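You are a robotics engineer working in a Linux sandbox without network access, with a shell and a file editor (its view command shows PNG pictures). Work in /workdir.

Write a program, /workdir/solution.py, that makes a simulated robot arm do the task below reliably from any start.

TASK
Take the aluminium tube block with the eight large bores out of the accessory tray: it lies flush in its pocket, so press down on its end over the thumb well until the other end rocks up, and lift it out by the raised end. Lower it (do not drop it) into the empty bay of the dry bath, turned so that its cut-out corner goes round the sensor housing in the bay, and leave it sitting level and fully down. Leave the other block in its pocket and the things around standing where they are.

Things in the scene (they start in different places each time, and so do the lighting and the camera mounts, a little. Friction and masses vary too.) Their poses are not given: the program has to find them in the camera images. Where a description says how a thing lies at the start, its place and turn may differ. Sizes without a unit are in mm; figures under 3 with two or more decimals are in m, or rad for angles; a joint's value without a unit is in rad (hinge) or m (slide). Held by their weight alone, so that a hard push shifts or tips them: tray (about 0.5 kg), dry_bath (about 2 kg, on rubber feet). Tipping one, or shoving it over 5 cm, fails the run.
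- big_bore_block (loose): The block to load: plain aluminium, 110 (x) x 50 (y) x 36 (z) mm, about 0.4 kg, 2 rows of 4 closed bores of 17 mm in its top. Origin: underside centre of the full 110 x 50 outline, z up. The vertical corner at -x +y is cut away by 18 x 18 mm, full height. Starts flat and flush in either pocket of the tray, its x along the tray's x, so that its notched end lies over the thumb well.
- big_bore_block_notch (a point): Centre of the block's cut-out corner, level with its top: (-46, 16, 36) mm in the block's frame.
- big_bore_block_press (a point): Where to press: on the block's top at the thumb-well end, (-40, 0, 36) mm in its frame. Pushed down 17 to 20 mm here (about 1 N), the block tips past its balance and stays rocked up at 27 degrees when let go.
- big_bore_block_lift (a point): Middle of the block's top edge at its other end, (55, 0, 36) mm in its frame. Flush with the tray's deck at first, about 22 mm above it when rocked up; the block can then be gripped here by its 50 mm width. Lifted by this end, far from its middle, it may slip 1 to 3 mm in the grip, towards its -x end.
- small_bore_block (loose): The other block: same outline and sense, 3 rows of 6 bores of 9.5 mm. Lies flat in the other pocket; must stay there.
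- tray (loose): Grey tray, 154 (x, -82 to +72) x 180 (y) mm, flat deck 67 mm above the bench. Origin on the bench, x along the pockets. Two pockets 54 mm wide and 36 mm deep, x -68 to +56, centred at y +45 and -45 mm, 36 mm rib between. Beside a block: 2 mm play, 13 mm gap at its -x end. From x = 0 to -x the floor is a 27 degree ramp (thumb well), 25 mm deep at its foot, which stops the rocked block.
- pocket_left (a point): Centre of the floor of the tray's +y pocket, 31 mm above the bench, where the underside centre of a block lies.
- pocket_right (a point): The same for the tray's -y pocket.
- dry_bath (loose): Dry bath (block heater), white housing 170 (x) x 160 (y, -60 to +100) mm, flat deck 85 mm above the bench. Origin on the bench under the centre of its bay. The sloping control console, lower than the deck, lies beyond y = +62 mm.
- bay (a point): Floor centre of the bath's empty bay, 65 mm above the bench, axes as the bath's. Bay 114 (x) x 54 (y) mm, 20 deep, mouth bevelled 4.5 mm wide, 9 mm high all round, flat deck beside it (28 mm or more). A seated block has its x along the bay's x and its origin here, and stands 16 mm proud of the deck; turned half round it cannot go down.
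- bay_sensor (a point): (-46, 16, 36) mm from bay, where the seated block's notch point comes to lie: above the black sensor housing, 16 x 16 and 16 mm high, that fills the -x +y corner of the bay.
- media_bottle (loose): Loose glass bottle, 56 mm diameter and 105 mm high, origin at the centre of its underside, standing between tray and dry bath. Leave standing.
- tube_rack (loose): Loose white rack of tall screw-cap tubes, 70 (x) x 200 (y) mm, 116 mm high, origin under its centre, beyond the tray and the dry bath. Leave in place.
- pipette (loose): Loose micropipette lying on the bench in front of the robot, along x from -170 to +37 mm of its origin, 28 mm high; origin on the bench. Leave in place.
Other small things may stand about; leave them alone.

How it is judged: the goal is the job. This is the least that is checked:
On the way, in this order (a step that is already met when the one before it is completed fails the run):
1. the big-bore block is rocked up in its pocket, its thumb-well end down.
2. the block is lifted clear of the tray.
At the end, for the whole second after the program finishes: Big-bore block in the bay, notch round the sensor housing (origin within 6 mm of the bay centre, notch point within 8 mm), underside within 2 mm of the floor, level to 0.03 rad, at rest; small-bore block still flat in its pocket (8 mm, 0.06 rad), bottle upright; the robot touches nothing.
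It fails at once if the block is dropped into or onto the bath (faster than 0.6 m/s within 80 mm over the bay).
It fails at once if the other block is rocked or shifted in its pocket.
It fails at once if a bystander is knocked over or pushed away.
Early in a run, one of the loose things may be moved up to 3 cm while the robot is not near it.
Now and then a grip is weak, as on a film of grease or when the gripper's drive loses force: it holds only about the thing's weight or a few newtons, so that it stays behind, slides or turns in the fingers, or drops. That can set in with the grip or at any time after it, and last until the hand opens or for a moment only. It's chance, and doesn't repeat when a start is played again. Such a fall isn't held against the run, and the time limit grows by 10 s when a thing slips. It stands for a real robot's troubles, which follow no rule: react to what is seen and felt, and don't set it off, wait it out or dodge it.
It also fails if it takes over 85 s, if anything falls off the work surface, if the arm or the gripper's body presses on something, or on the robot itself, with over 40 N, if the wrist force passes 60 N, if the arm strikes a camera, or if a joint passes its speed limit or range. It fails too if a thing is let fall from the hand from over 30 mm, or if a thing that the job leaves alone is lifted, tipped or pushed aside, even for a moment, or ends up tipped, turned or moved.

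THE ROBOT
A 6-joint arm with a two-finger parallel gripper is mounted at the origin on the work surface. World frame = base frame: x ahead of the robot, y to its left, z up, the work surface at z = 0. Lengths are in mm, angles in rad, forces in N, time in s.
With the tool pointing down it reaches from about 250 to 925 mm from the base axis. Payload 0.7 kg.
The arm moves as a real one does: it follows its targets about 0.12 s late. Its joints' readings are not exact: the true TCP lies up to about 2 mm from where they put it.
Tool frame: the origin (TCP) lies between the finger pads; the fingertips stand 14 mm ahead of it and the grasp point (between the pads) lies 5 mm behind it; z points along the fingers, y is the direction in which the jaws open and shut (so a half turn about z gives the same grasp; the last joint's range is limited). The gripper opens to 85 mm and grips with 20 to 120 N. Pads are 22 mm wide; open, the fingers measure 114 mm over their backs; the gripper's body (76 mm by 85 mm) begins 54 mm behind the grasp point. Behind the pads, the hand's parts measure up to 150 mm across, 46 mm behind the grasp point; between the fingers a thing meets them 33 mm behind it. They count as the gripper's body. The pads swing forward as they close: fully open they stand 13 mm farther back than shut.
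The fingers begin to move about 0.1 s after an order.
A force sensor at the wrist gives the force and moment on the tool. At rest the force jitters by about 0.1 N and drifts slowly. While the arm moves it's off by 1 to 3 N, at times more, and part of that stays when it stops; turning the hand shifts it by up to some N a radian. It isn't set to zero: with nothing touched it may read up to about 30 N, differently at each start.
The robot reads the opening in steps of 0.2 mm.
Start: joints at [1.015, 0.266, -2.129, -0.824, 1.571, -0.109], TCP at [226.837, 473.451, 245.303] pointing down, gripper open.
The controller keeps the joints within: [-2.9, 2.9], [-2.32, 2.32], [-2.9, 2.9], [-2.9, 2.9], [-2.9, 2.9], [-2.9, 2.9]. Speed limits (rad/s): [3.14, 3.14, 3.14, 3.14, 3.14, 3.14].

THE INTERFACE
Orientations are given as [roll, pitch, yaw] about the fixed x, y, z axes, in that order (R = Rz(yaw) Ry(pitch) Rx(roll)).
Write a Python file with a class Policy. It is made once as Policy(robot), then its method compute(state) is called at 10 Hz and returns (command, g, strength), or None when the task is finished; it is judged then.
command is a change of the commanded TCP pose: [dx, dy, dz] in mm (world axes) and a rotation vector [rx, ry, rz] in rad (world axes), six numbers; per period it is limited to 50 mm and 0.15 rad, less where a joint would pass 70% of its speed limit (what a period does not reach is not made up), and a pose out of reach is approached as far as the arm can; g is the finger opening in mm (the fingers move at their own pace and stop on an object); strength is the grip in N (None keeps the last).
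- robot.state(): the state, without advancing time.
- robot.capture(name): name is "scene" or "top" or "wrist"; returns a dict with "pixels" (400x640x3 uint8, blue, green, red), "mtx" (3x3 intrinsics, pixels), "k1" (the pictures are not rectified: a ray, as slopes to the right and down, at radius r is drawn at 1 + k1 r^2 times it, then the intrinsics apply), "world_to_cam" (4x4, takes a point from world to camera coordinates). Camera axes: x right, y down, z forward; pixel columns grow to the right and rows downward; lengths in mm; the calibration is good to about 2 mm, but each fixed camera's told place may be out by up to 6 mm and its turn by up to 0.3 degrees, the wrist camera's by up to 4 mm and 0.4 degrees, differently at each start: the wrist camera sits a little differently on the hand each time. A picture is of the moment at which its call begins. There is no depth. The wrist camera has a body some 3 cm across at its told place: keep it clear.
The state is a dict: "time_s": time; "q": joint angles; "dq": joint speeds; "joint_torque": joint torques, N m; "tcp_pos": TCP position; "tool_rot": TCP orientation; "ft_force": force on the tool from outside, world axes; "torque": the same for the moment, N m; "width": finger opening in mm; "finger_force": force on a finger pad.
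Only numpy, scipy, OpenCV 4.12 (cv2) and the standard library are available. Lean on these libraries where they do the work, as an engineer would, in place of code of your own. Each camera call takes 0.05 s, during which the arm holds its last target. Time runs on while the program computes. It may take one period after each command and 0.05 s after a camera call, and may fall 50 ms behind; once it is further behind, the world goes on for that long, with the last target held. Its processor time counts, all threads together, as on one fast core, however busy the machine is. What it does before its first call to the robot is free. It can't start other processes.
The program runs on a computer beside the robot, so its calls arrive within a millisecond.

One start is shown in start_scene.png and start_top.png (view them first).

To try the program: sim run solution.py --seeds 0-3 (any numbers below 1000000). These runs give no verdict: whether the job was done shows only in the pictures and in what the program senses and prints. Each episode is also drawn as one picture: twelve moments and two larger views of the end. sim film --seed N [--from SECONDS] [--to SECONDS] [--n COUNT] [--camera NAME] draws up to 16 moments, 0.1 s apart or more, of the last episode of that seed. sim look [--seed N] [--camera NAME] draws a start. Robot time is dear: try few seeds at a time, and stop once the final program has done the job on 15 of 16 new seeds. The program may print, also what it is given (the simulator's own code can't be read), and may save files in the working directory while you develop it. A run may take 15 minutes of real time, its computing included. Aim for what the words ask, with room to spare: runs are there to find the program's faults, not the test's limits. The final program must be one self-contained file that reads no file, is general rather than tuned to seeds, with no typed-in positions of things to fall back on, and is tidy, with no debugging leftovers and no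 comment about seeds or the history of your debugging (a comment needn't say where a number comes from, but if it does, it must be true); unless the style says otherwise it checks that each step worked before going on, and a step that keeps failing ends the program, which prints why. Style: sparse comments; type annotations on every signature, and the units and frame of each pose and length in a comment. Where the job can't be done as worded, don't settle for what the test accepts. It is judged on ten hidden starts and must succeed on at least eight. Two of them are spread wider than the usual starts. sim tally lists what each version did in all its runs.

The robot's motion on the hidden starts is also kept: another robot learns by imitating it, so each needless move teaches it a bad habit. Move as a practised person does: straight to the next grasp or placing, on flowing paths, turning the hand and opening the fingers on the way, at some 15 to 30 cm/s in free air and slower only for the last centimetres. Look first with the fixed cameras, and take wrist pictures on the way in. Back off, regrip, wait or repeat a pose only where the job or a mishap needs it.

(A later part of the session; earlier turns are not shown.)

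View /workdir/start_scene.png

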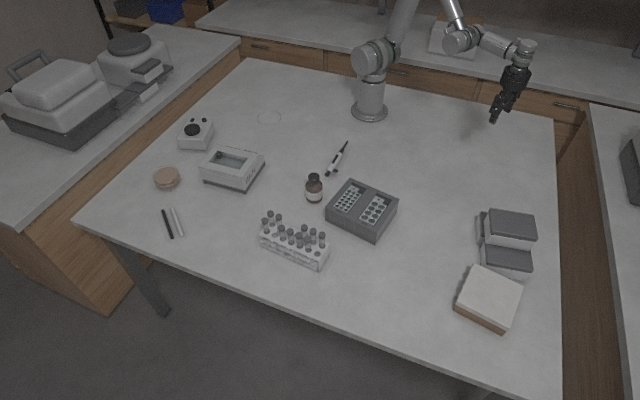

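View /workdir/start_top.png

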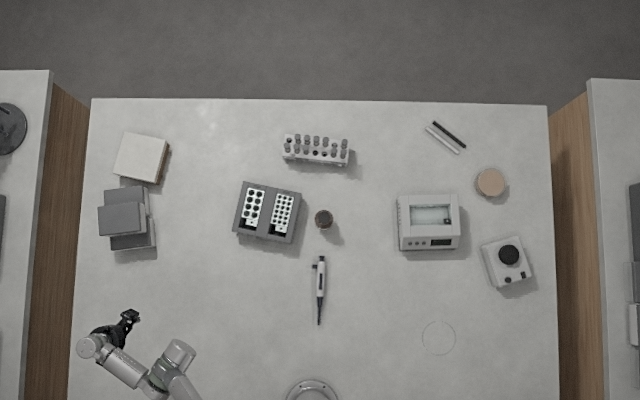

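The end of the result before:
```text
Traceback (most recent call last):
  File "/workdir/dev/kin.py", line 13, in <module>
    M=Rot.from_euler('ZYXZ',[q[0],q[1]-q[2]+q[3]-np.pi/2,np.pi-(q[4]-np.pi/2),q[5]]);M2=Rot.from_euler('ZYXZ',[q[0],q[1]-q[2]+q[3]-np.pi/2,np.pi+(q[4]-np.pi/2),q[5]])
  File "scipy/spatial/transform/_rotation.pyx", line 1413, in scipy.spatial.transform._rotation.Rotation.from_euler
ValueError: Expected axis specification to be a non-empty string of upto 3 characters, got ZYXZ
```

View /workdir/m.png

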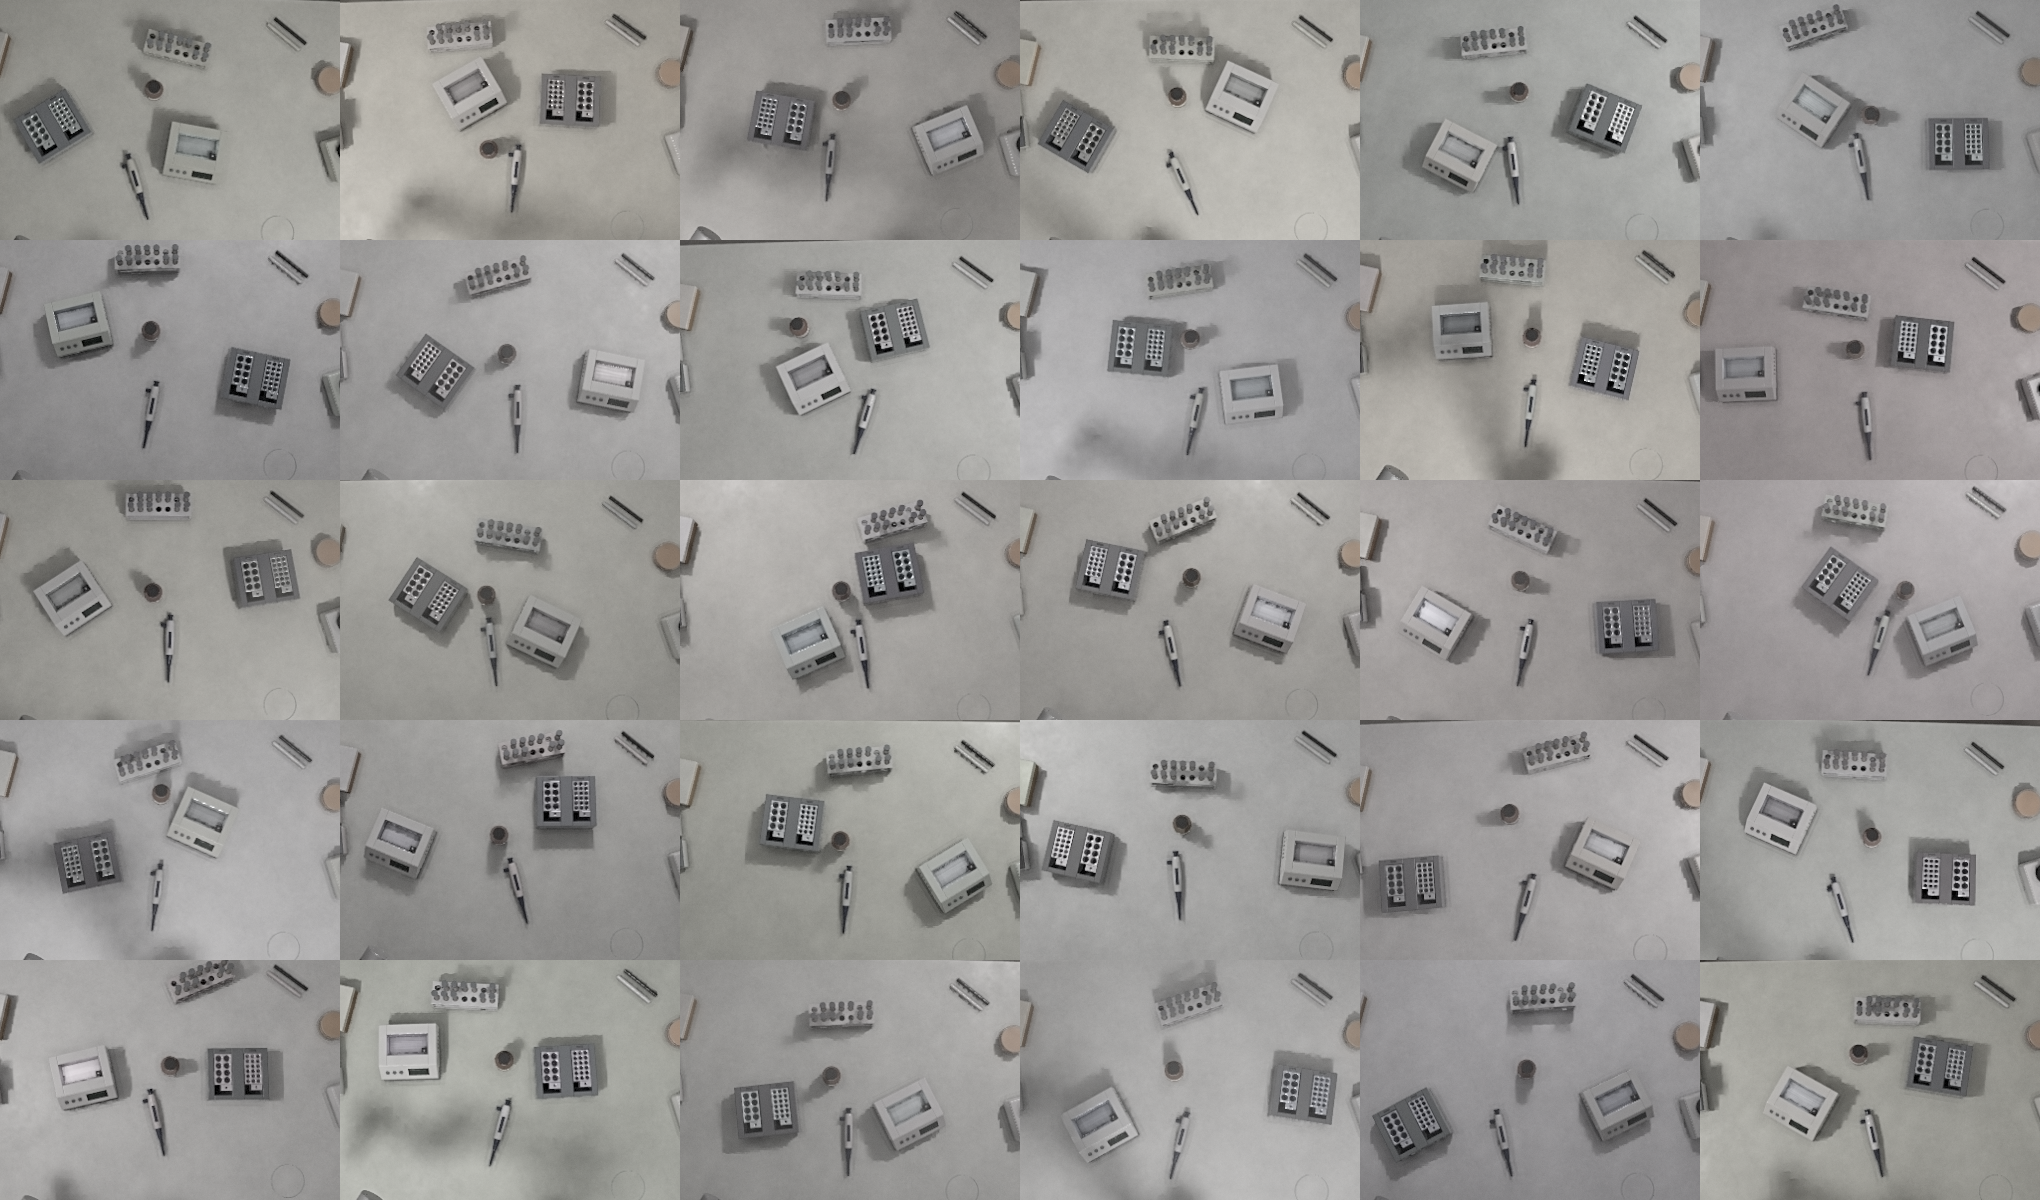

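```bash
cd /workdir; sed -i "s/Rot.from_euler('ZYXZ',\[q\[0\],/Rot.from_euler('z',q[0])*Rot.from_euler('YXZ',[/g" dev/kin.py; python3 dev/kin.py
```

View /workdir/m.png

```text
0.0023596025399633225 1.5354442988229182e-13
0.002433750498939326 1.5365589695134414e-13
0.003067816358044068 1.5321150830322623e-13
0.0015247668697779494 1.535994957342279e-13
0.0017460428503088903 1.5337811165196054e-13
0.6384530987325305 1.5354065869377844e-13
0.0019477279924049024 1.5321426926267192e-13
0.0021248390838629573 1.533222509354242e-13
0.002542578564408036 1.532110129034911e-13
0.002547646830133256 1.5346068931268836e-13
0.0025561430056077594 1.5359967478823642e-13
0.7679285261733328 1.5368611313079595e-13
8.560602987387023e-06 1.5387753548213991e-13
[254.78 460.68 343.79 167.24  57.16 201.81] [0.]
[[   0.      -0.962   -0.272   68.032]
 [   1.       0.      -0.      10.244]
 [   0.      -0.272    0.962 -129.101]
 [   0.       0.       0.       1.   ]]
[3.955 4.293 0.   ] [17.884 16.48   0.   ]
[3.872 4.268 0.   ] [15.333 17.21   0.   ]
```

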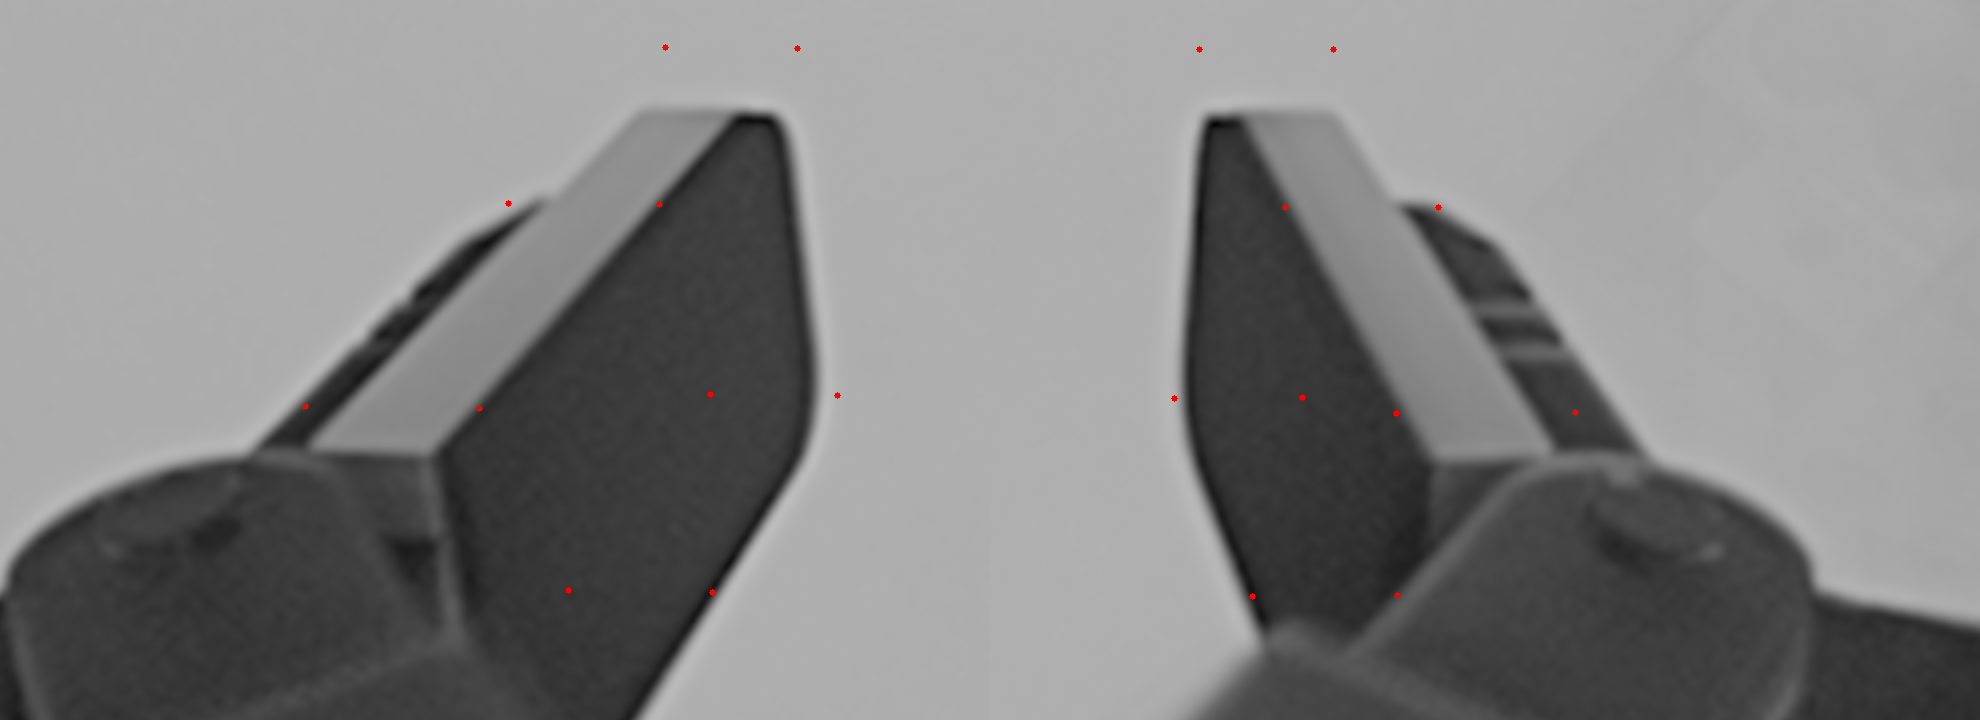

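```bash
cd /workdir; cat > dev/probe2.py <<'E'
import sys; sys.path.insert(0,'/workdir/dev')
E
sed '/^if __name__/,$d' dev/probe1.py > dev/probe2.py; cat >> dev/probe2.py <<'E'
    def run(s):
        np.set_printoptions(precision=2,suppress=True)
        s.p=s.st['tcp_pos'];s.R=Rot.from_euler('xyz',s.st['tool_rot'])
        s.log.append((s.st,s.r.capture('wrist')))
        c=s.r.capture('top');L,R=find(c,'L',67),find(c,'R',67)
        T=max(L,R);y=45 if L>R else -45
        F=lambda T,x,y,z:np.array([T[1]+x*np.cos(T[3])-y*np.sin(T[3]),T[2]+x*np.sin(T[3])+y*np.cos(T[3]),z])
        s.w=0
        for a,t,z in((1.5,0,130),(1.2,.45,130),(-1.5,0,130),(-.5,-.35,150),(0,.47,120)):
            yield from s.go(F(T,-60*np.cos(a),-60*np.sin(a),z),T[3]+a,t)
        yield from s.go(F(T,-50,0,88),T[3])
        f0=s.st['ft_force']
        for i in range(40):
            yield np.r_[0,0,-.5,0,0,0],0,120
            print(s.st['tcp_pos'][2].round(2),(s.st['ft_force']-f0))
            if s.st['ft_force'][2]-f0[2]>4:break
        for i in range(4):
            yield np.r_[0,0,2,0,0,0],0,120
            print(s.st['tcp_pos'][2].round(2),(s.st['ft_force']-f0))
        pickle.dump((s.log,T,y,None,c),open(f'data/p2_{time.time_ns()}.pkl','wb'))
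E
sim run dev/probe2.py --seeds 4-5
cat > dev/a_geom.py <<'E'
"""Rock the big-bore block out of its tray and seat it in the dry bath.

Lengths are in mm, angles in rad, forces in N, times in s. A pose is a 4x4 matrix that
takes a thing's own coordinates to the frame named in its comment.
"""
from __future__ import annotations

from dataclasses import dataclass
from itertools import product
from typing import Any, Callable, Generator, Sequence

import cv2
import numpy as np
from scipy.spatial.transform import Rotation

Array = np.ndarray
Command = tuple[Array, float, float]
Steps = Generator[Command, None, Any]


def pose(x: float = 0, y: float = 0, z: float = 0,
         roll: float = 0, pitch: float = 0, yaw: float = 0) -> Array:
    # mm and rad, in the parent frame
    out = np.eye(4)
    out[:3, :3] = Rotation.from_euler("xyz", [roll, pitch, yaw]).as_matrix()
    out[:3, 3] = x, y, z
    return out


def apply(poses: Array, points: Array) -> Array:
    # N x 3 points, mm, from the own frame of each pose to its parent frame
    return points @ np.swapaxes(poses[..., :3, :3], -1, -2) + poses[..., None, :3, 3]
E
```

```text
seed 4: ran (15.87 s, 0.07 s of it while the program computed)
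  peaks (forces smoothed over 0.04 s; joint_speed as a share of its limit): {'wrist_N': 8.38, 'joint_speed': 0.58}
  printed:
    at 2.675 [544.41  95.29 130.  ] [544.41  95.83 130.79] [-16.85  -1.28  -5.04] [ 0.02  0.53 -0.19] 0.0 0.0 [ 0.07  0.55 -2.17 -1.15  1.57 -1.17]
    at 3.825 [528.53 103.61 130.  ] [529.48 103.78 130.79] [-17.01  -0.99  -5.73] [-0.26  0.77 -0.01] 0.0 0.0 [-0.05  0.68 -2.39 -1.77  1.94 -0.94]
    at 7.675 [575.39 210.91 130.  ] [575.35 210.97 130.16] [-14.88   0.63  -5.36] [-0.05  0.43  0.15] 0.0 0.0 [ 0.26  0.62 -1.99 -1.04  1.57  2.02]
    at 9.525 [520.58 193.41 150.  ] [520.42 194.32 150.52] [-15.85   0.48  -4.68] [-0.16  0.14  0.12] 0.0 0.0 [ 0.15  0.51 -2.02 -0.74  1.84  0.89]
    at 11.175 [506.04 167.53 120.  ] [507.52 167.07 122.17] [-16.91   0.55  -5.7 ] [ 0.13  0.85 -0.12] 0.0 0.0 [ 0.3   0.79 -2.42 -2.05  1.32  0.52]
    at 12.225 [515.7  164.94  88.  ] [514.03 166.33  86.79] [-16.79   0.52  -5.38] [ 0.04  0.44 -0.08] 0.0 0.0 [ 0.21  0.65 -2.22 -1.3   1.57  0.47]
    87.8 [ 0.08 -0.09  0.47]
    87.88 [0.03 0.03 0.3 ]
    87.92 [0.15 0.13 0.25]
    87.92 [0.05 0.14 0.07]
    88.35 [0.03 0.01 0.21]
    88.27 [ 0.04 -0.02  0.36]
    87.11 [-0.04 -0.07  0.38]
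    85.94 [0.02 0.06 0.14]
    85.06 [0.06 0.   0.06]
    84.37 [-0.02  0.13  0.35]
    83.8 [-0.11  0.17  0.42]
    83.3 [0.09 0.1  0.34]
    82.81 [-0.05  0.06  0.17]
    82.33 [-0.1   0.25  0.32]
    81.86 [-0.08  0.09  0.18]
    81.38 [0.06 0.02 0.13]
    80.91 [0.06 0.22 0.31]
    80.44 [0.25 0.1  0.24]
    80.32 [-4.52 -0.79  7.12]
    80.31 [-4.4  -0.78  7.14]
    80.32 [-4.3  -0.85  7.39]
    80.36 [ 0.46 -0.21  0.89]
    81.87 [-0.01 -0.05  0.28]
seed 5: ran (17.17 s, 0.07 s of it while the program computed)
  peaks (forces smoothed over 0.04 s; joint_speed as a share of its limit): {'wrist_N': 12.58, 'joint_speed': 0.65}
  printed:
    at 3.975 [ 427.76 -327.85  130.  ] [ 427.9  -327.41  130.63] [  3.18 -17.7   -3.35] [-1.03 -0.3   0.69] 0.0 0.0 [-0.76  0.54 -2.21 -1.18  1.57 -2.26]
    at 5.125 [ 410.26 -323.92  130.  ] [ 410.29 -323.54  129.8 ] [  3.27 -18.23  -3.19] [-1.52 -0.2   0.47] 0.0 0.0 [-0.92  0.52 -2.13 -0.83  1.95 -2.17]
    at 8.975 [ 427.76 -208.15  130.  ] [ 427.78 -207.98  130.48] [  4.66 -19.25  -3.34] [-1.28 -0.19 -0.73] 0.0 0.0 [-0.57  0.48 -2.39 -1.3   1.57  0.93]
    at 10.825 [ 379.35 -239.23  150.  ] [ 379.75 -238.54  150.56] [  5.67 -18.42  -3.7 ] [-1.21 -0.56  0.13] 0.0 0.0 [-0.66  0.37 -2.19 -0.64  1.51 -0.15]
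    at 12.475 [ 372. -268.  120.] [ 372.7  -268.63  121.77] [  3.72 -17.57  -3.21] [-1.26  0.08 -0.25] 0.0 0.0 [-0.91  0.79 -2.66 -2.18  1.94 -0.85]
    at 13.525 [ 382. -268.   88.] [ 380.44 -267.86   87.13] [  4.6  -17.79  -3.38] [-1.19 -0.37  0.26] 0.0 0.0 [-0.74  0.61 -2.44 -1.48  1.57 -0.74]
    87.9 [ 0.09 -0.    0.  ]
    87.95 [ 0.13  0.05 -0.  ]
    87.97 [ 0.1  -0.06 -0.13]
    88.22 [ 0.13  0.08 -0.09]
    88.52 [ 0.08 -0.03  0.22]
    87.61 [-0.03  0.34 -0.01]
    86.47 [ 0.23  0.07 -0.09]
    85.57 [ 0.14  0.07 -0.17]
    84.86 [ 0.07  0.   -0.08]
    84.28 [0.11 0.06 0.1 ]
    83.76 [0.   0.08 0.  ]
    83.27 [-0.03  0.02  0.08]
    82.8 [0.07 0.19 0.11]
    82.32 [0.05 0.14 0.3 ]
    81.84 [-0.06  0.15  0.24]
    81.37 [-0.02  0.09  0.19]
    80.9 [-0.13  0.01  0.05]
    80.44 [-1.01  0.97  3.14]
    80.4 [-3.84  3.39 10.01]
    80.39 [-3.97  3.69 11.38]
    80.4 [-2.05  2.03  9.84]
    80.47 [ 0.22  0.02 -0.26]
    82.15 [ 0.16  0.08 -0.13]
seed 4 drawn, picture: /workdir/pics/film_8_4.png
seed 5 drawn, picture: /workdir/pics/film_8_5.png
2 run
```

```bash
cd /workdir; cat >> dev/a_geom.py <<'E'


def nudged(poses: Array, steps: Array, pivot: Array) -> Array:
    # steps: shift (mm) and rotation vector (rad) about pivot (mm), all in the pose's own frame
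    turn = Rotation.from_rotvec(steps[..., 3:]).as_matrix()
    change = np.zeros(steps.shape[:-1] + (4, 4))
    change[..., :3, :3] = turn
    change[..., :3, 3] = steps[..., :3] + pivot - turn @ pivot
    change[..., 3, 3] = 1
    return poses @ change


def gap(a: Array, b: Array) -> tuple[float, float]:
    # distance (mm) and angle (rad) between two poses given in the same frame
    turn = Rotation.from_matrix(a[:3, :3].T @ b[:3, :3])
    return float(norm(a[:3, 3] - b[:3, 3])), float(turn.magnitude())


def yaw_of(place: Array) -> float:
    # rad, about the parent frame's z
    return float(np.arctan2(place[1, 0], place[0, 0]))
E
sed -i 's/^from scipy.spatial.transform import Rotation/from numpy.linalg import inv, norm\n&/' dev/a_geom.py
cat > dev/b_vis.py <<'E'


# An edge model has one row per edge point: place (mm), direction, and the normals of the
# two faces that meet there, all in the thing's own frame.

def line(a: Sequence[float], b: Sequence[float], step: float,
         faces: Sequence[float] = (0, 0, 1, 0, 0, 1)) -> Array:
    span = np.subtract(b, a)
    count = max(2, round(norm(span) / step))
    points = a + np.outer((np.arange(count) + 0.5) / count, span)
    return np.hstack([points, np.tile([*span / norm(span), *faces], (count, 1))])


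def rectangle(x0: float, x1: float, y0: float, y1: float, z: float, step: float) -> Array:
    corners = [(x0, y0, z), (x1, y0, z), (x1, y1, z), (x0, y1, z)]
    return np.vstack([line(corners[i - 1], corners[i], step) for i in range(4)])


def circle(x: float, y: float, z: float, radius: float, count: int) -> Array:
    angles = (np.arange(count) + 0.5) * 2 * np.pi / count
    return np.array([[x + radius * c, y + radius * s, z, -s, c, 0, 0, 0, 1, 0, 0, 1]
                     for c, s in zip(np.cos(angles), np.sin(angles))])
E
cat > dev/he.py <<'E'
import pickle,glob
exec(open('dev/a_geom.py').read()+open('dev/b_vis.py').read())
from scipy.optimize import least_squares
from v0 import project
np.set_printoptions(precision=3,suppress=True,linewidth=150)
M=rectangle(-82,72,-90,90,67,4)
ims=[]
for f in sorted(glob.glob('data/p2_*')):
    log,T,y,_,top=pickle.load(open(f,'rb'))
    T0=pose(T[1],T[2],0,yaw=T[3])
    def cam(st,c,x):
        H=pose(*st['tcp_pos'],*st['tool_rot']);C=inv(c['world_to_cam']@H)
        C2=pose(*x[4:7])@C@pose(0,0,0,*x[7:10]/57.3);K=c['mtx'].copy();K[0,0]*=1+x[10]/100;K[1,1]*=1+x[10]/100
        return dict(world_to_cam=inv(H@C2),mtx=K,k1=c['k1']+x[11]/100)
    x=np.zeros(13)
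    def uv(x,st,c,P): return project(cam(st,c,x),apply(T0@pose(*x[:3],yaw=x[3]/57.3),P))
    for rng in(20,10,5,3,2):
        obs=[]
        for st,c in log[1:]:
            g=cv2.GaussianBlur(cv2.cvtColor(c['pixels'],6).astype(np.float32),(0,0),.7)
            p=uv(x,st,c,M[:,:3]);t=uv(x,st,c,M[:,:3]+M[:,3:6])-p;n=t[:,::-1]*[-1,1]/norm(t,axis=1)[:,None]
            s=np.arange(-rng,rng+.01,.1);pr=cv2.remap(g,(p[:,None]+(s[:,None]+.5)*n[:,None]).astype(np.float32),None,cv2.INTER_CUBIC)-cv2.remap(g,(p[:,None]+(s[:,None]-.5)*n[:,None]).astype(np.float32),None,cv2.INTER_CUBIC)
            k=pr.argmax(1);ok=(pr.max(1)>8)&(p[:,1]<270)&~((p[:,1]>225)&(abs(p[:,0]-300)<40))
            obs.append((st,c,M[ok,:3],n[ok],(p+s[k][:,None]*n)[ok]))
        r=least_squares(lambda x:np.hstack([((uv(x,st,c,P)-q)*n).sum(1)+x[12] for st,c,P,n,q in obs]),x,loss='cauchy',f_scale=rng/6);x=r.x
    print('tray',x[:4],'cam',x[4:7],'rot',x[7:10],'f,k1,bias',x[10:],np.median(abs(r.fun)),len(r.fun))
    st,c=log[0];cc=cam(st,c,x);H=pose(*st['tcp_pos'],*st['tool_rot']);row=[]
    for x0 in(130,365):
        a=cv2.warpAffine(c['pixels'],np.array([[1/9,0,x0],[0,1/9,230]]),(990,720),flags=cv2.WARP_INVERSE_MAP|cv2.INTER_CUBIC);a=(255*(a/255)**.6).astype(np.uint8)
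        for P in product((-11,11),(-50.2,-42.7,42.7,50.2),(.5,-18,-37)):
            cv2.circle(a,np.round((project(cc,apply(H,np.array([P])))[0]-[x0,230])*9).astype(int),3,(0,0,255),-1)
        row.append(a)
    ims.append(np.hstack(row))
    pickle.dump((c['pixels'],cc,H),open(f.replace('p2_','he_'),'wb'))
cv2.imwrite('m.png',np.vstack(ims))
E
python3 dev/he.py
```

View /workdir/m.png

```text
tray [ 6.057  2.647 -1.25   0.922] cam [ 0.249 -0.055 -2.554] rot [0.064 0.084 0.21 ] f,k1,bias [ 0.22  -0.086  0.008] 0.11512423019505852 644
tray [ 1.464 -3.424 -0.845 -2.274] cam [-1.312 -1.034 -1.725] rot [-0.028  0.056 -0.266] f,k1,bias [ 0.656  0.1   -0.323] 0.11444678416052129 649
```

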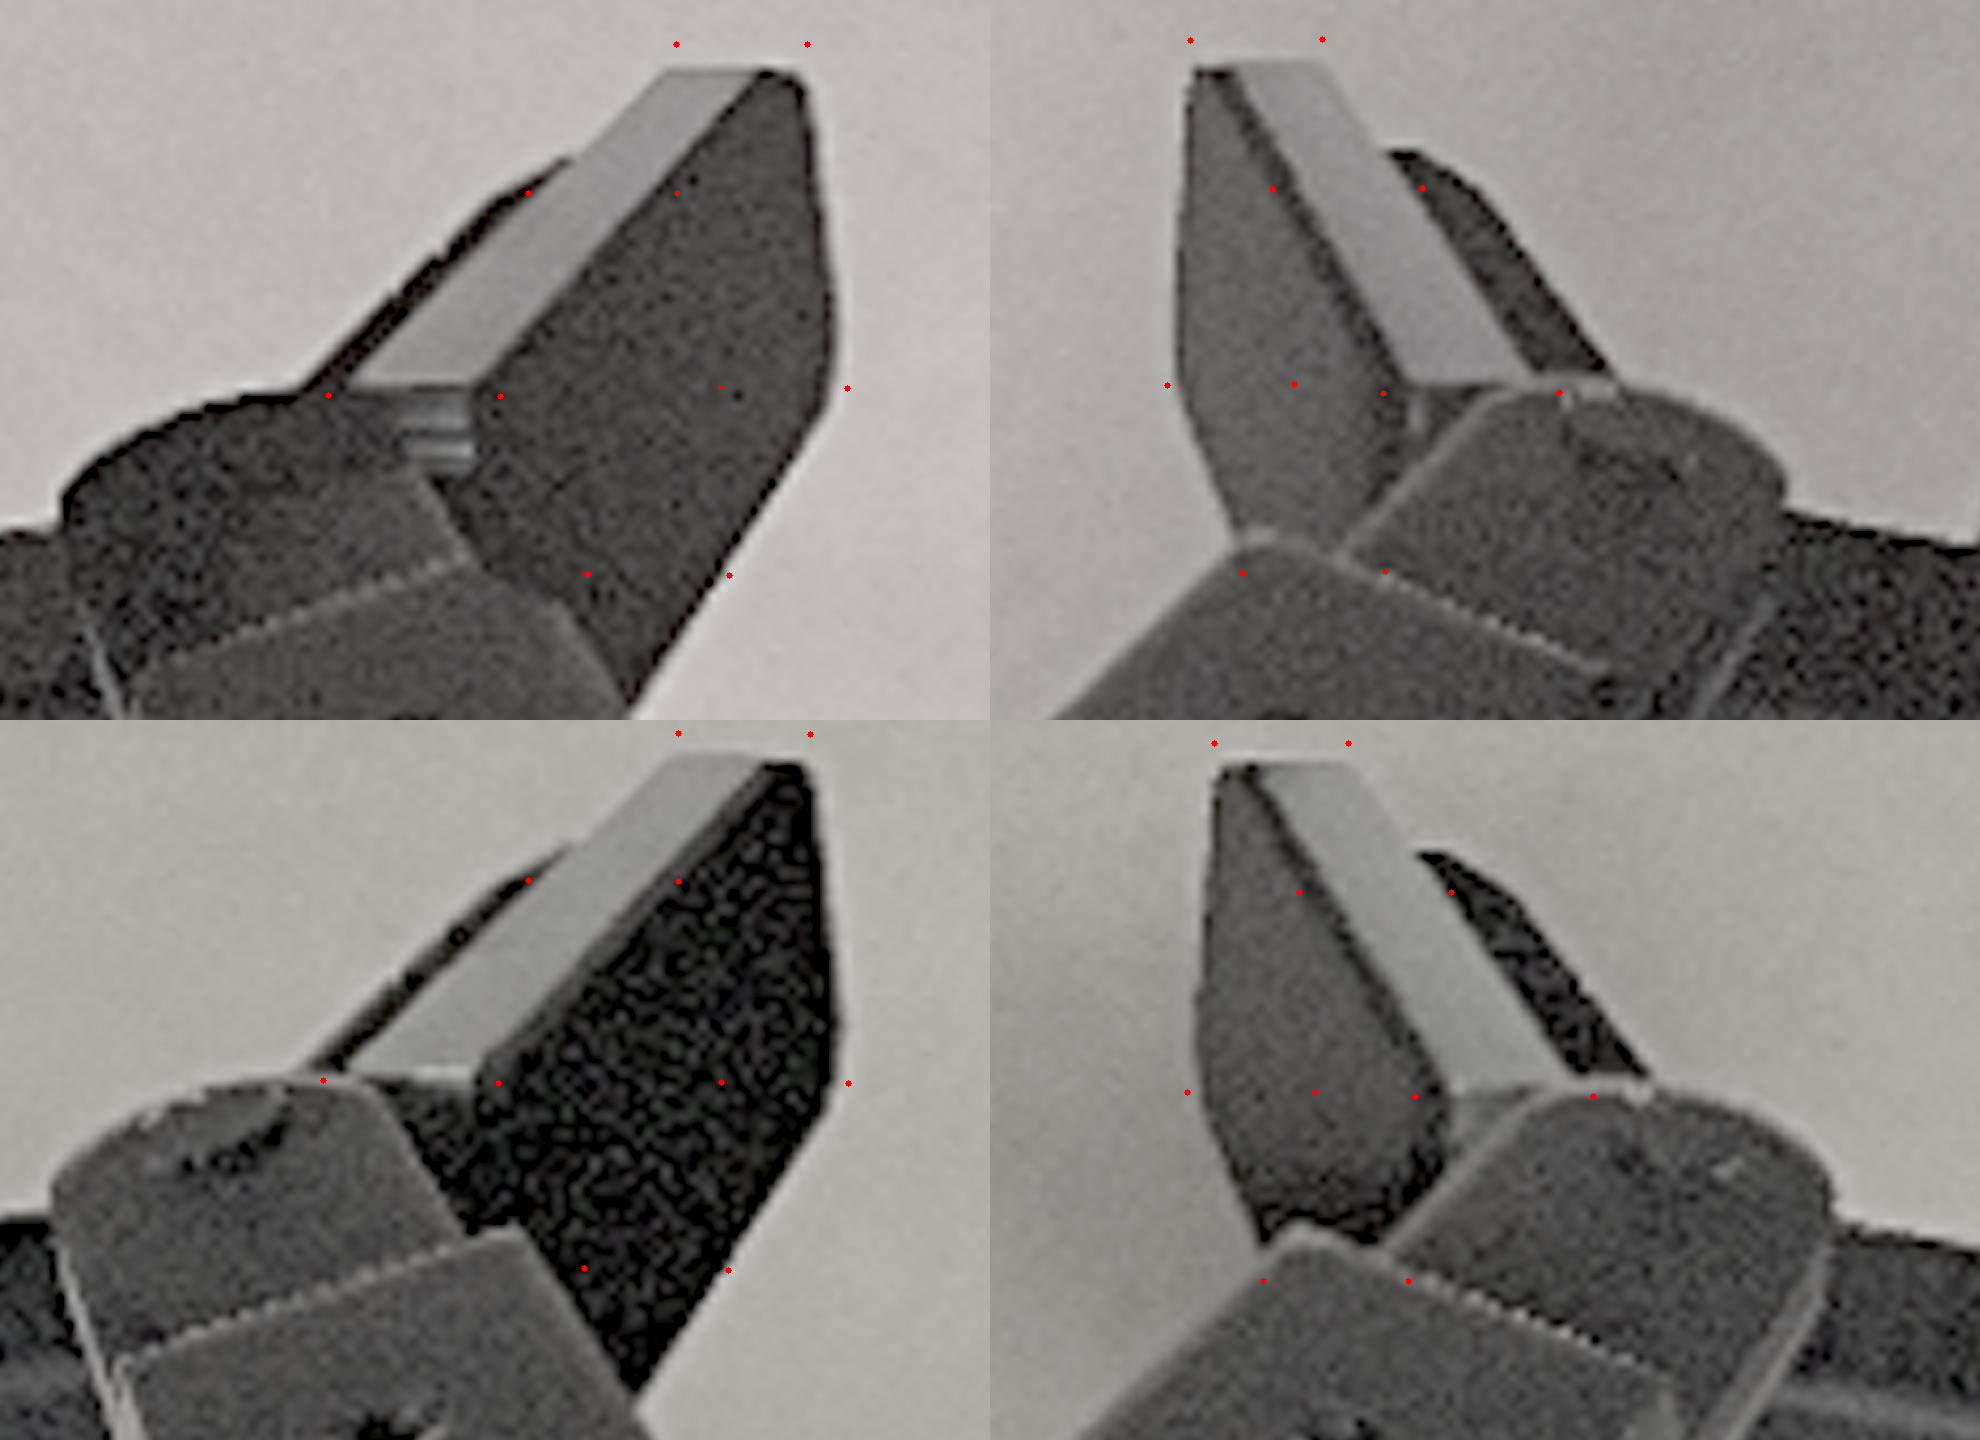

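```bash
cd /workdir; cat >> dev/b_vis.py <<'E'


def block_edges(step: float) -> Array:
    outline = np.array([(55, -25, 0), (55, 25, 0), (-37, 25, 0), (-37, 7, 0), (-55, 7, 0), (-55, -25, 0)])
    sides = np.cross(outline - np.roll(outline, 1, axis=0), UP)
    sides /= norm(sides, axis=1, keepdims=True)
    parts = [circle(x, y, 36, 9.3, round(56 / step)) for x, y in BIG_BORES]
    for i in range(6):
        a, b = outline[i - 1], outline[i]
        parts += [line(a, b, step, [*sides[i], *-UP]),
                  line(a + 36 * UP, b + 36 * UP, step, [*sides[i], *UP]),
                  line(a, a + 36 * UP, step, [*sides[i], *sides[i - 1]])]
    return np.vstack(parts)


def pad_edges() -> Array:
    # tool frame, fingers fully open
    ends = [((-7, 43.2, -0.5), (7, 43.2, -0.5)), ((-11, 43.2, -6), (-11, 43.2, -14)),
            ((11, 44.3, -4), (11, 44.3, -34)), ((11, 43.6, -2.0), (11, 48.6, -2.0)),
            ((11, 44.6, -36.5), (11, 46.6, -36.5))]
    return np.vstack([line(np.multiply(a, (1, side, 1)), np.multiply(b, (1, side, 1)),
                           norm(np.subtract(a, b)) / 6, (0, 0, -1, 0, 0, -1))
                      for a, b in ends for side in (-1, 1)])


def box(xs: Sequence[float], ys: Sequence[float], zs: Sequence[float]) -> Array:
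    return np.array(list(product(xs, ys, zs)), float)


UP = np.array([0.0, 0.0, 1.0])
BIG_BORES = list(product(np.linspace(-23.3, 41.5, 4), (-12, 12)))  # mm, block frame
SMALL_BORES = list(product(np.linspace(-28, 46, 6), (-15.6, 0, 15.6)))  # mm, block frame
BLOCK_CORNERS = box((-55, 55), (-25, 25), (0, 36))  # mm, block frame
BLOCK_EDGES = block_edges(4.5)
PAD_EDGES = pad_edges()
TRAY_EDGES = np.vstack([rectangle(-82, 72, -90, 90, 67, 6)]
                       + [line((-68, y, 67), (-68, y + 54, 67), 6) for y in (-72, 18)]
                       + [line((-68, y, 67), (-38, y, 67), 6) for y in (-18, 72)])
BATH_EDGES = np.vstack([rectangle(-61.5, 61.5, -31.5, 31.5, 85, 3.5), rectangle(-57, -41, 11, 27, 81, 5),
                        line((85, -60, 85), (85, 62, 85), 6), line((-85, -60, 85), (-85, 62, 85), 8),
                        line((-85, -60, 85), (85, -60, 85), 8),
                        line((-60, 71.8, 77.6), (1, 71.8, 77.6), 8), line((-60, 89, 63.6), (1, 89, 63.6), 8)]
                       + [circle(x, 80.5, 70.6, 5.3, 6) for x in (22, 42, 62)])


def tip_reach(width: float) -> float:
    # mm from the TCP to the fingertips along tool z, at an opening in mm
    return float(np.sqrt(57**2 - (width / 2 - 6) ** 2) - 43.2)


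def hand_parts(width: float) -> list[Array]:
    # corners of convex parts that enclose the fingers and the palm; mm, tool frame
    half, tip = width / 2, tip_reach(width)
    finger = [np.vstack([box((-11, 11), (half, half + 7.5), (tip, tip - 38)),
                         box((-7, 7), (half + 15,), (tip - 7, tip - 38))]),
              np.vstack([box((-19, 19), (half + 1, half + 20), (tip - 40,)),
                         box((-19, 19), (8, 66), (-75,))])]
    return [part * (1, side, 1) for part in finger for side in (-1, 1)] + [box((-38, 19), (-40, 40), (-73, -100))]


class View:
    """A picture and its camera model."""

    def __init__(self, picture: dict[str, Any], mend: Array | None = None) -> None:
        # mend: pose of the told camera in the true camera's frame, mm
        self.grey = cv2.cvtColor(picture["pixels"], cv2.COLOR_BGR2GRAY).astype(np.float32)
        self.smooth = cv2.GaussianBlur(self.grey, (0, 0), 0.8)
        self.to_cam = np.array(picture["world_to_cam"]) if mend is None else mend @ picture["world_to_cam"]
        self.eye = inv(self.to_cam)[:3, 3]  # mm, world
        self.mtx, self.k1 = np.array(picture["mtx"]), picture["k1"]
        self.open = np.zeros(self.grey.shape, np.uint8)
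        self.open[3:-3, 3:-3] = 1

    def project(self, points: Array) -> Array:
        # mm, world -> pixels
        local = points @ self.to_cam[:3, :3].T + self.to_cam[:3, 3]
        depth = np.maximum(local[..., 2], 5)
        x, y = local[..., 0] / depth, local[..., 1] / depth
        bend = 1 + self.k1 * np.minimum(x * x + y * y, 2.5)
        return np.stack([x * bend * self.mtx[0, 0] + self.mtx[0, 2], y * bend * self.mtx[1, 1] + self.mtx[1, 2]], -1)

    def hide(self, corners: Array) -> None:
        # corners of a convex thing that blocks the view; mm, world
        hull = cv2.convexHull(np.round(self.project(corners)).astype(np.int32))
        cv2.fillConvexPoly(self.open, hull, 0)
        cv2.polylines(self.open, [hull], True, 0, 5)

    def outline(self, model: Array, place: Array) -> tuple[Array, Array, Array]:
        # for a pose in the world: the edge points facing the camera (mm, own frame), their pixels and normals
        sight = apply(inv(place), self.eye[None]) - model[:, :3]
        model = model[((sight * model[:, 6:9]).sum(1) > 0) | ((sight * model[:, 9:]).sum(1) > 0)]
        pixels = self.project(apply(place, model[:, :3]))
        along = self.project(apply(place, model[:, :3] + 0.1 * model[:, 3:6])) - pixels
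        return model[:, :3], pixels, along[:, ::-1] * (-1, 1) / (norm(along, axis=1, keepdims=True) + 1e-9)

    def edge_field(self, blur: float) -> Array:
        """Edge directions as doubled angles, so that either polarity counts alike."""
        dx, dy = cv2.Sobel(self.smooth, -1, 1, 0, scale=0.125), cv2.Sobel(self.smooth, -1, 0, 1, scale=0.125)
        weight = self.open / (dx * dx + dy * dy + 9)
        return cv2.GaussianBlur(cv2.merge([(dx * dx - dy * dy) * weight, 2 * dx * dy * weight]), (0, 0), blur)


def sample(image: Array, pixels: Array) -> Array:
    return cv2.remap(image, pixels.astype(np.float32), None, cv2.INTER_LINEAR, borderMode=cv2.BORDER_REPLICATE)


def fit(view: View, model: Array, guess: Array, slack: Sequence[float],
        reaches: Sequence[float] = (6, 4, 2.5, 2)) -> tuple[Array, float]:
    """Pull a model onto the picture's edges; return its pose and the share of its edge points found."""
    # poses: mm, world; slack: expected error along (mm) and about (rad) the thing's axes; reaches: pixels
    pivot, scale, state, share = model[:, :3].mean(0), np.array(slack, float), np.zeros(6), 0.0
    for reach in reaches:
        points, pixels, normals = view.outline(model, nudged(guess, state * scale, pivot))
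        seen = sample(view.open, pixels[None])[0] > 0 if len(points) else np.zeros(0, bool)
        if seen.sum() < 20:
            return guess, 0.0
        points, pixels, normals = points[seen], pixels[seen], normals[seen]
        offsets = np.arange(-reach - 0.5, reach + 0.51, 0.25)
        profile = sample(view.smooth, pixels[:, None] + offsets[:, None] * normals[:, None])
        slope, offsets = np.abs(profile[:, 4:] - profile[:, :-4]), offsets[2:-2]
        best = (slope * np.exp(-0.5 * (offsets / reach) ** 2)).argmax(1)
        found = (slope[np.arange(len(best)), best] > 2.5) & (np.abs(offsets[best]) < reach)
        moved = view.project(apply(nudged(guess, (state + 0.01 * np.eye(6)) * scale, pivot), points))
        jacobian = 100 * ((moved - pixels) * normals).sum(-1).T
        miss = offsets[best]
        for _ in range(4):
            weighted = jacobian.T * (found / (1 + (3 * miss / reach) ** 2))
            change = np.linalg.solve(weighted @ jacobian + np.eye(6), weighted @ offsets[best] - state)
            miss = offsets[best] - jacobian @ change
        state += change
        share = float(np.mean(found & (np.abs(miss) < 1)))
    return nudged(guess, state * scale, pivot), share


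def search(view: View, model: Array, guesses: Sequence[Array], shifts: Array,
           slack: Sequence[float], tries: int = 3) -> tuple[Array, float]:
    """Try every guess at every shift, then fit the most promising."""
    # poses and shifts: mm, world
    field, ranked = view.edge_field(1.5), []
    for guess in guesses:
        points, _, normals = view.outline(model[::2], guess)
        wanted = np.stack([normals[:, 0] ** 2 - normals[:, 1] ** 2, 2 * normals.prod(1)], 1)
        seen = sample(field, view.project(apply(guess, points) + shifts[:, None]))
        scores = seen.reshape(len(shifts), -1) @ wanted.ravel() / np.sqrt(len(points))
        ranked.append((scores.max(), pose(*shifts[scores.argmax()]) @ guess))
    ranked.sort(key=lambda entry: -entry[0])
    return max((fit(view, model, guess, slack) for _, guess in ranked[:tries]), key=lambda entry: entry[1])


def search_bench(view: View, model: Array, guess: Array, radius: float) -> tuple[Array, float]:
    # a thing standing on the bench within radius (mm) of guess (mm, world)
    steps = np.arange(-radius, radius + 1, 3)
    turned = [guess @ pose(yaw=angle) for angle in np.linspace(-1, 1, 7) * (0.06 + radius / 500)]
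    return search(view, model, turned, box(steps, steps, (0,)), (5, 5, 1, 0.002, 0.002, 0.05))


def drawing(rectangles: Sequence[Sequence[float]], discs: Sequence[Sequence[float]]) -> Array:
    # a thing from above: (x0, x1, y0, y1, grey) and (x, y, radius, grey); mm, own frame
    x, y = np.meshgrid(np.arange(-129.5, 130), np.arange(-129.5, 130))
    image = np.full(x.shape, 160, np.float32)
    for x0, x1, y0, y1, grey in rectangles:
        image[(x > x0) & (x < x1) & (y > y0) & (y < y1)] = grey
    for x0, y0, radius, grey in discs:
        image[np.hypot(x - x0, y - y0) < radius] = grey
    return detail(cv2.resize(image, None, fx=1 / CELL, fy=1 / CELL, interpolation=cv2.INTER_AREA))


def detail(image: Array) -> Array:
    return cv2.GaussianBlur(image, (0, 0), 0.7) - cv2.GaussianBlur(image, (0, 0), 5)


def tray_drawing(big_y: float) -> Array:
    # big_y: centre of the big-bore block's pocket; mm, tray frame
    shapes = [(-82, 72, -90, 90, 85)]
    for y in (-45, 45):
        shapes += [(-68, 56, y - 27, y + 27, 20), (-37, 55, y - 25, y + 25, 175), (-55, -37, y - 25, y + 7, 175)]
    return drawing(shapes, [(x, y + big_y, 8.5, 35) for x, y in BIG_BORES]
                   + [(x, y - big_y, 5.3, 35) for x, y in SMALL_BORES])


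CELL = 4  # mm per cell of the plan of the bench
PLAN = np.stack(np.meshgrid(np.arange(150, 1000, CELL), np.arange(-640, 640, CELL), [0]), -1)[:, :, 0]  # mm, world
TRAY_DRAWINGS = {y: tray_drawing(y) for y in (-45, 45)}
BATH_DRAWING = drawing([(-61, 61, -31, 31, 110), (-54, 54, -24, 24, 140), (-57, -41, 11, 27, 40), (-59, 1, 72, 93, 35)],
                       [(x, 82, 5, 80) for x in (22, 42, 62)])


def match(view: View, template: Array, height: float, near: Array | None = None) -> tuple[Array, float]:
    """Find a drawing in the picture laid flat at a height; return its pose and the correlation."""
    # height: mm above the bench; poses: mm, world, on the bench
    cells, yaws, half = PLAN, np.radians(np.arange(-180, 180, 5)), len(template) // 2
    if near is not None:
        column, row = np.round((near[:2, 3] - PLAN[0, 0, :2]) / CELL).astype(int)
        span = half + 12
        cells = PLAN[max(row - span, 0):row + span + 1, max(column - span, 0):column + span + 1]
        yaws = yaw_of(near) + np.radians(np.arange(-20, 21, 2))
    flat, results = detail(sample(view.grey, view.project(cells + height * UP))), []
    for yaw in yaws:
        turned = cv2.warpAffine(template, cv2.getRotationMatrix2D((half, half), -np.degrees(yaw), 1), template.shape)
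        _, score, _, (column, row) = cv2.minMaxLoc(cv2.matchTemplate(flat, turned, cv2.TM_CCOEFF_NORMED))
        results.append((pose(*cells[row + half, column + half], yaw=yaw), score))
    return max(results, key=lambda entry: entry[1])


def calibrate_wrist(view: View, hand: Array) -> tuple[Array, float]:
    """Find the wrist camera's mounting error from where it sees the open fingers."""
    # hand: TCP pose, mm, world; returns the told camera's pose in the true camera's frame, and the fit's share
    steps = np.arange(-6, 6.1, 1)
    shifts = box(steps, steps, steps[::2]) @ hand[:3, :3].T
    seen, share = search(view, PAD_EDGES, [hand], shifts, (3, 3, 3, 0.002, 0.002, 0.003))
    return view.to_cam @ seen @ inv(view.to_cam @ hand), share
E
cat > dev/t1.py <<'E'
import pickle,glob,time
exec(open('dev/a_geom.py').read()+open('dev/b_vis.py').read())
np.set_printoptions(precision=2,suppress=True,linewidth=150)
def six(T): return np.r_[T[:3,3],Rotation.from_matrix(T[:3,:3]).as_euler('xyz',degrees=True)]
for f in sorted(glob.glob('data/he_*')):
    px,cc,H=pickle.load(open(f,'rb'));cc['pixels']=px;v=View(cc);m,s=calibrate_wrist(v,H)
    print(six(inv(v.to_cam@H)@m@v.to_cam@H),s)
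    P,p,n=v.outline(PAD_EDGES,H);o=np.arange(-3.5,3.6,.25);pr=sample(v.smooth,p[:,None]+o[:,None]*n[:,None]);sl=abs(pr[:,4:]-pr[:,:-4])
    print(o[2:-2][sl.reshape(10,6,-1).mean(1).argmax(1)],n[::6].T)
d=pickle.load(open(glob.glob('data/start*')[0],'rb'));c=d['wrist'];H=pose(*d['st']['tcp_pos'],*d['st']['tool_rot']);R=[]
for k in range(40):
    c['pixels']=cv2.imread(f'looks/wrist_{k}.png');t=time.time();v=View(c);m,s=calibrate_wrist(v,H);R.append(np.r_[six(inv(v.to_cam@H)@m@v.to_cam@H),s,time.time()-t])
    if k<2:
        log,T,y,B,top=pickle.load(open(sorted(glob.glob('data/p1*'))[1-k],'rb'))
        for i,(st,cw) in enumerate(log):
            t=time.time();v=View(cw,m);h=pose(*st['tcp_pos'],*st['tool_rot'])
            for q in hand_parts(st['width']):v.hide(apply(h,q))
            O=B if i<3 else T
            r,s=search_bench(v,BATH_EDGES if i<3 else TRAY_EDGES,pose(O[1],O[2],yaw=O[3]),39);print(k,i,six(r),round(s,2),round(time.time()-t,3))
            if i>2:
                for yy in(y,-y):
                    b,s=fit(v,BLOCK_EDGES,r@pose(0,yy,31),(2,2,2,.03,.05,.03));print('     ',six(inv(r)@b),round(s,2))
R=np.array(R);print(R.mean(0),R.std(0),R.min(0),R.max(0),sep='\n')
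E
python3 dev/t1.py
```

```text
[-0.49 -0.04  1.25 -0.01 -0.02  0.05] 0.9833333333333333
[ 1.5  -1.5   0.    0.25  0.    0.25 -0.5   0.25  0.75 -0.5 ] [[ 0.99  1.   -0.84 -0.93 -0.74 -0.87  0.    0.01  0.01  0.01]
 [-0.12  0.07 -0.54  0.37 -0.67  0.5  -1.    1.   -1.    1.  ]]
[-0.3   0.03  0.36  0.03  0.02 -0.09] 0.9
[ 1.75 -1.25 -0.25  0.   -0.25  0.   -1.    0.   -1.    0.25] [[ 0.99  1.   -0.84 -0.92 -0.73 -0.86  0.01 -0.    0.01  0.  ]
 [-0.11  0.08 -0.54  0.38 -0.68  0.51 -1.    1.   -1.    1.  ]]
0 0 [661.07 -99.89  -0.26  -0.02  -0.   105.83] 0.89 0.052
0 1 [ 661.02 -100.3     0.04   -0.      0.    105.18] 0.79 0.043
0 2 [ 661.14 -100.01   -0.48   -0.03    0.02  105.75] 0.94 0.045
0 3 [558.46 155.98  -0.73   0.03   0.01 -24.74] 1.0 0.024
      [ 0.84 44.95 31.   -0.24 -1.04  0.29] 0.98
      [ -0.57 -45.55  30.44  -0.66   0.24   0.16] 0.59
0 4 [558.23 155.66  -1.06   0.05   0.04 -24.65] 0.98 0.025
      [ 0.32 45.21 31.63  0.29  0.51  0.33] 0.92
      [ -0.43 -44.89  31.28  -0.05   0.08   0.21] 0.57
0 5 [558.18 155.86  -0.67   0.     0.   -24.6 ] 0.98 0.023
      [ 0.35 44.98 31.61 -0.08 -0.02  0.27] 0.98
      [ -0.77 -45.42  31.16  -0.69   0.66  -0.03] 0.61
1 0 [607.95 283.48  -0.45  -0.05  -0.04  83.69] 0.92 0.041
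1 1 [630.74 273.42  -0.27  -0.04  -0.02  83.56] 0.84 0.04
1 2 [631.07 273.2   -0.65  -0.06  -0.01  83.78] 0.96 0.043
1 3 [ 415.52 -220.36    0.66    0.01    0.02   11.38] 0.99 0.022
      [  0.57 -45.38  30.31  -0.52  -0.52  -0.2 ] 0.9
      [-0.21 49.9  27.31  5.06 -0.72 -1.  ] 0.64
1 4 [ 415.45 -220.29    0.33   -0.01    0.02   11.35] 0.95 0.023
      [  1.1  -45.5   31.35  -0.45  -0.67  -0.12] 0.84
      [ 0.93 45.81 31.38  1.5   1.21  0.25] 0.56
1 5 [ 415.09 -220.26    0.51   -0.     -0.     11.44] 1.0 0.02
      [  0.15 -45.09  30.24  -0.15  -0.32  -0.4 ] 0.94
      [ 1.01 44.66 31.69  0.56 -0.06  0.47] 0.6
[-1.97 -0.27 -0.37 -0.01 -0.    0.02  0.91  0.01]
[1.81 1.52 1.73 0.03 0.02 0.1  0.05 0.  ]
[-4.69 -3.79 -2.9  -0.06 -0.03 -0.13  0.73  0.01]
[2.08 2.6  3.44 0.04 0.04 0.22 1.   0.01]
```

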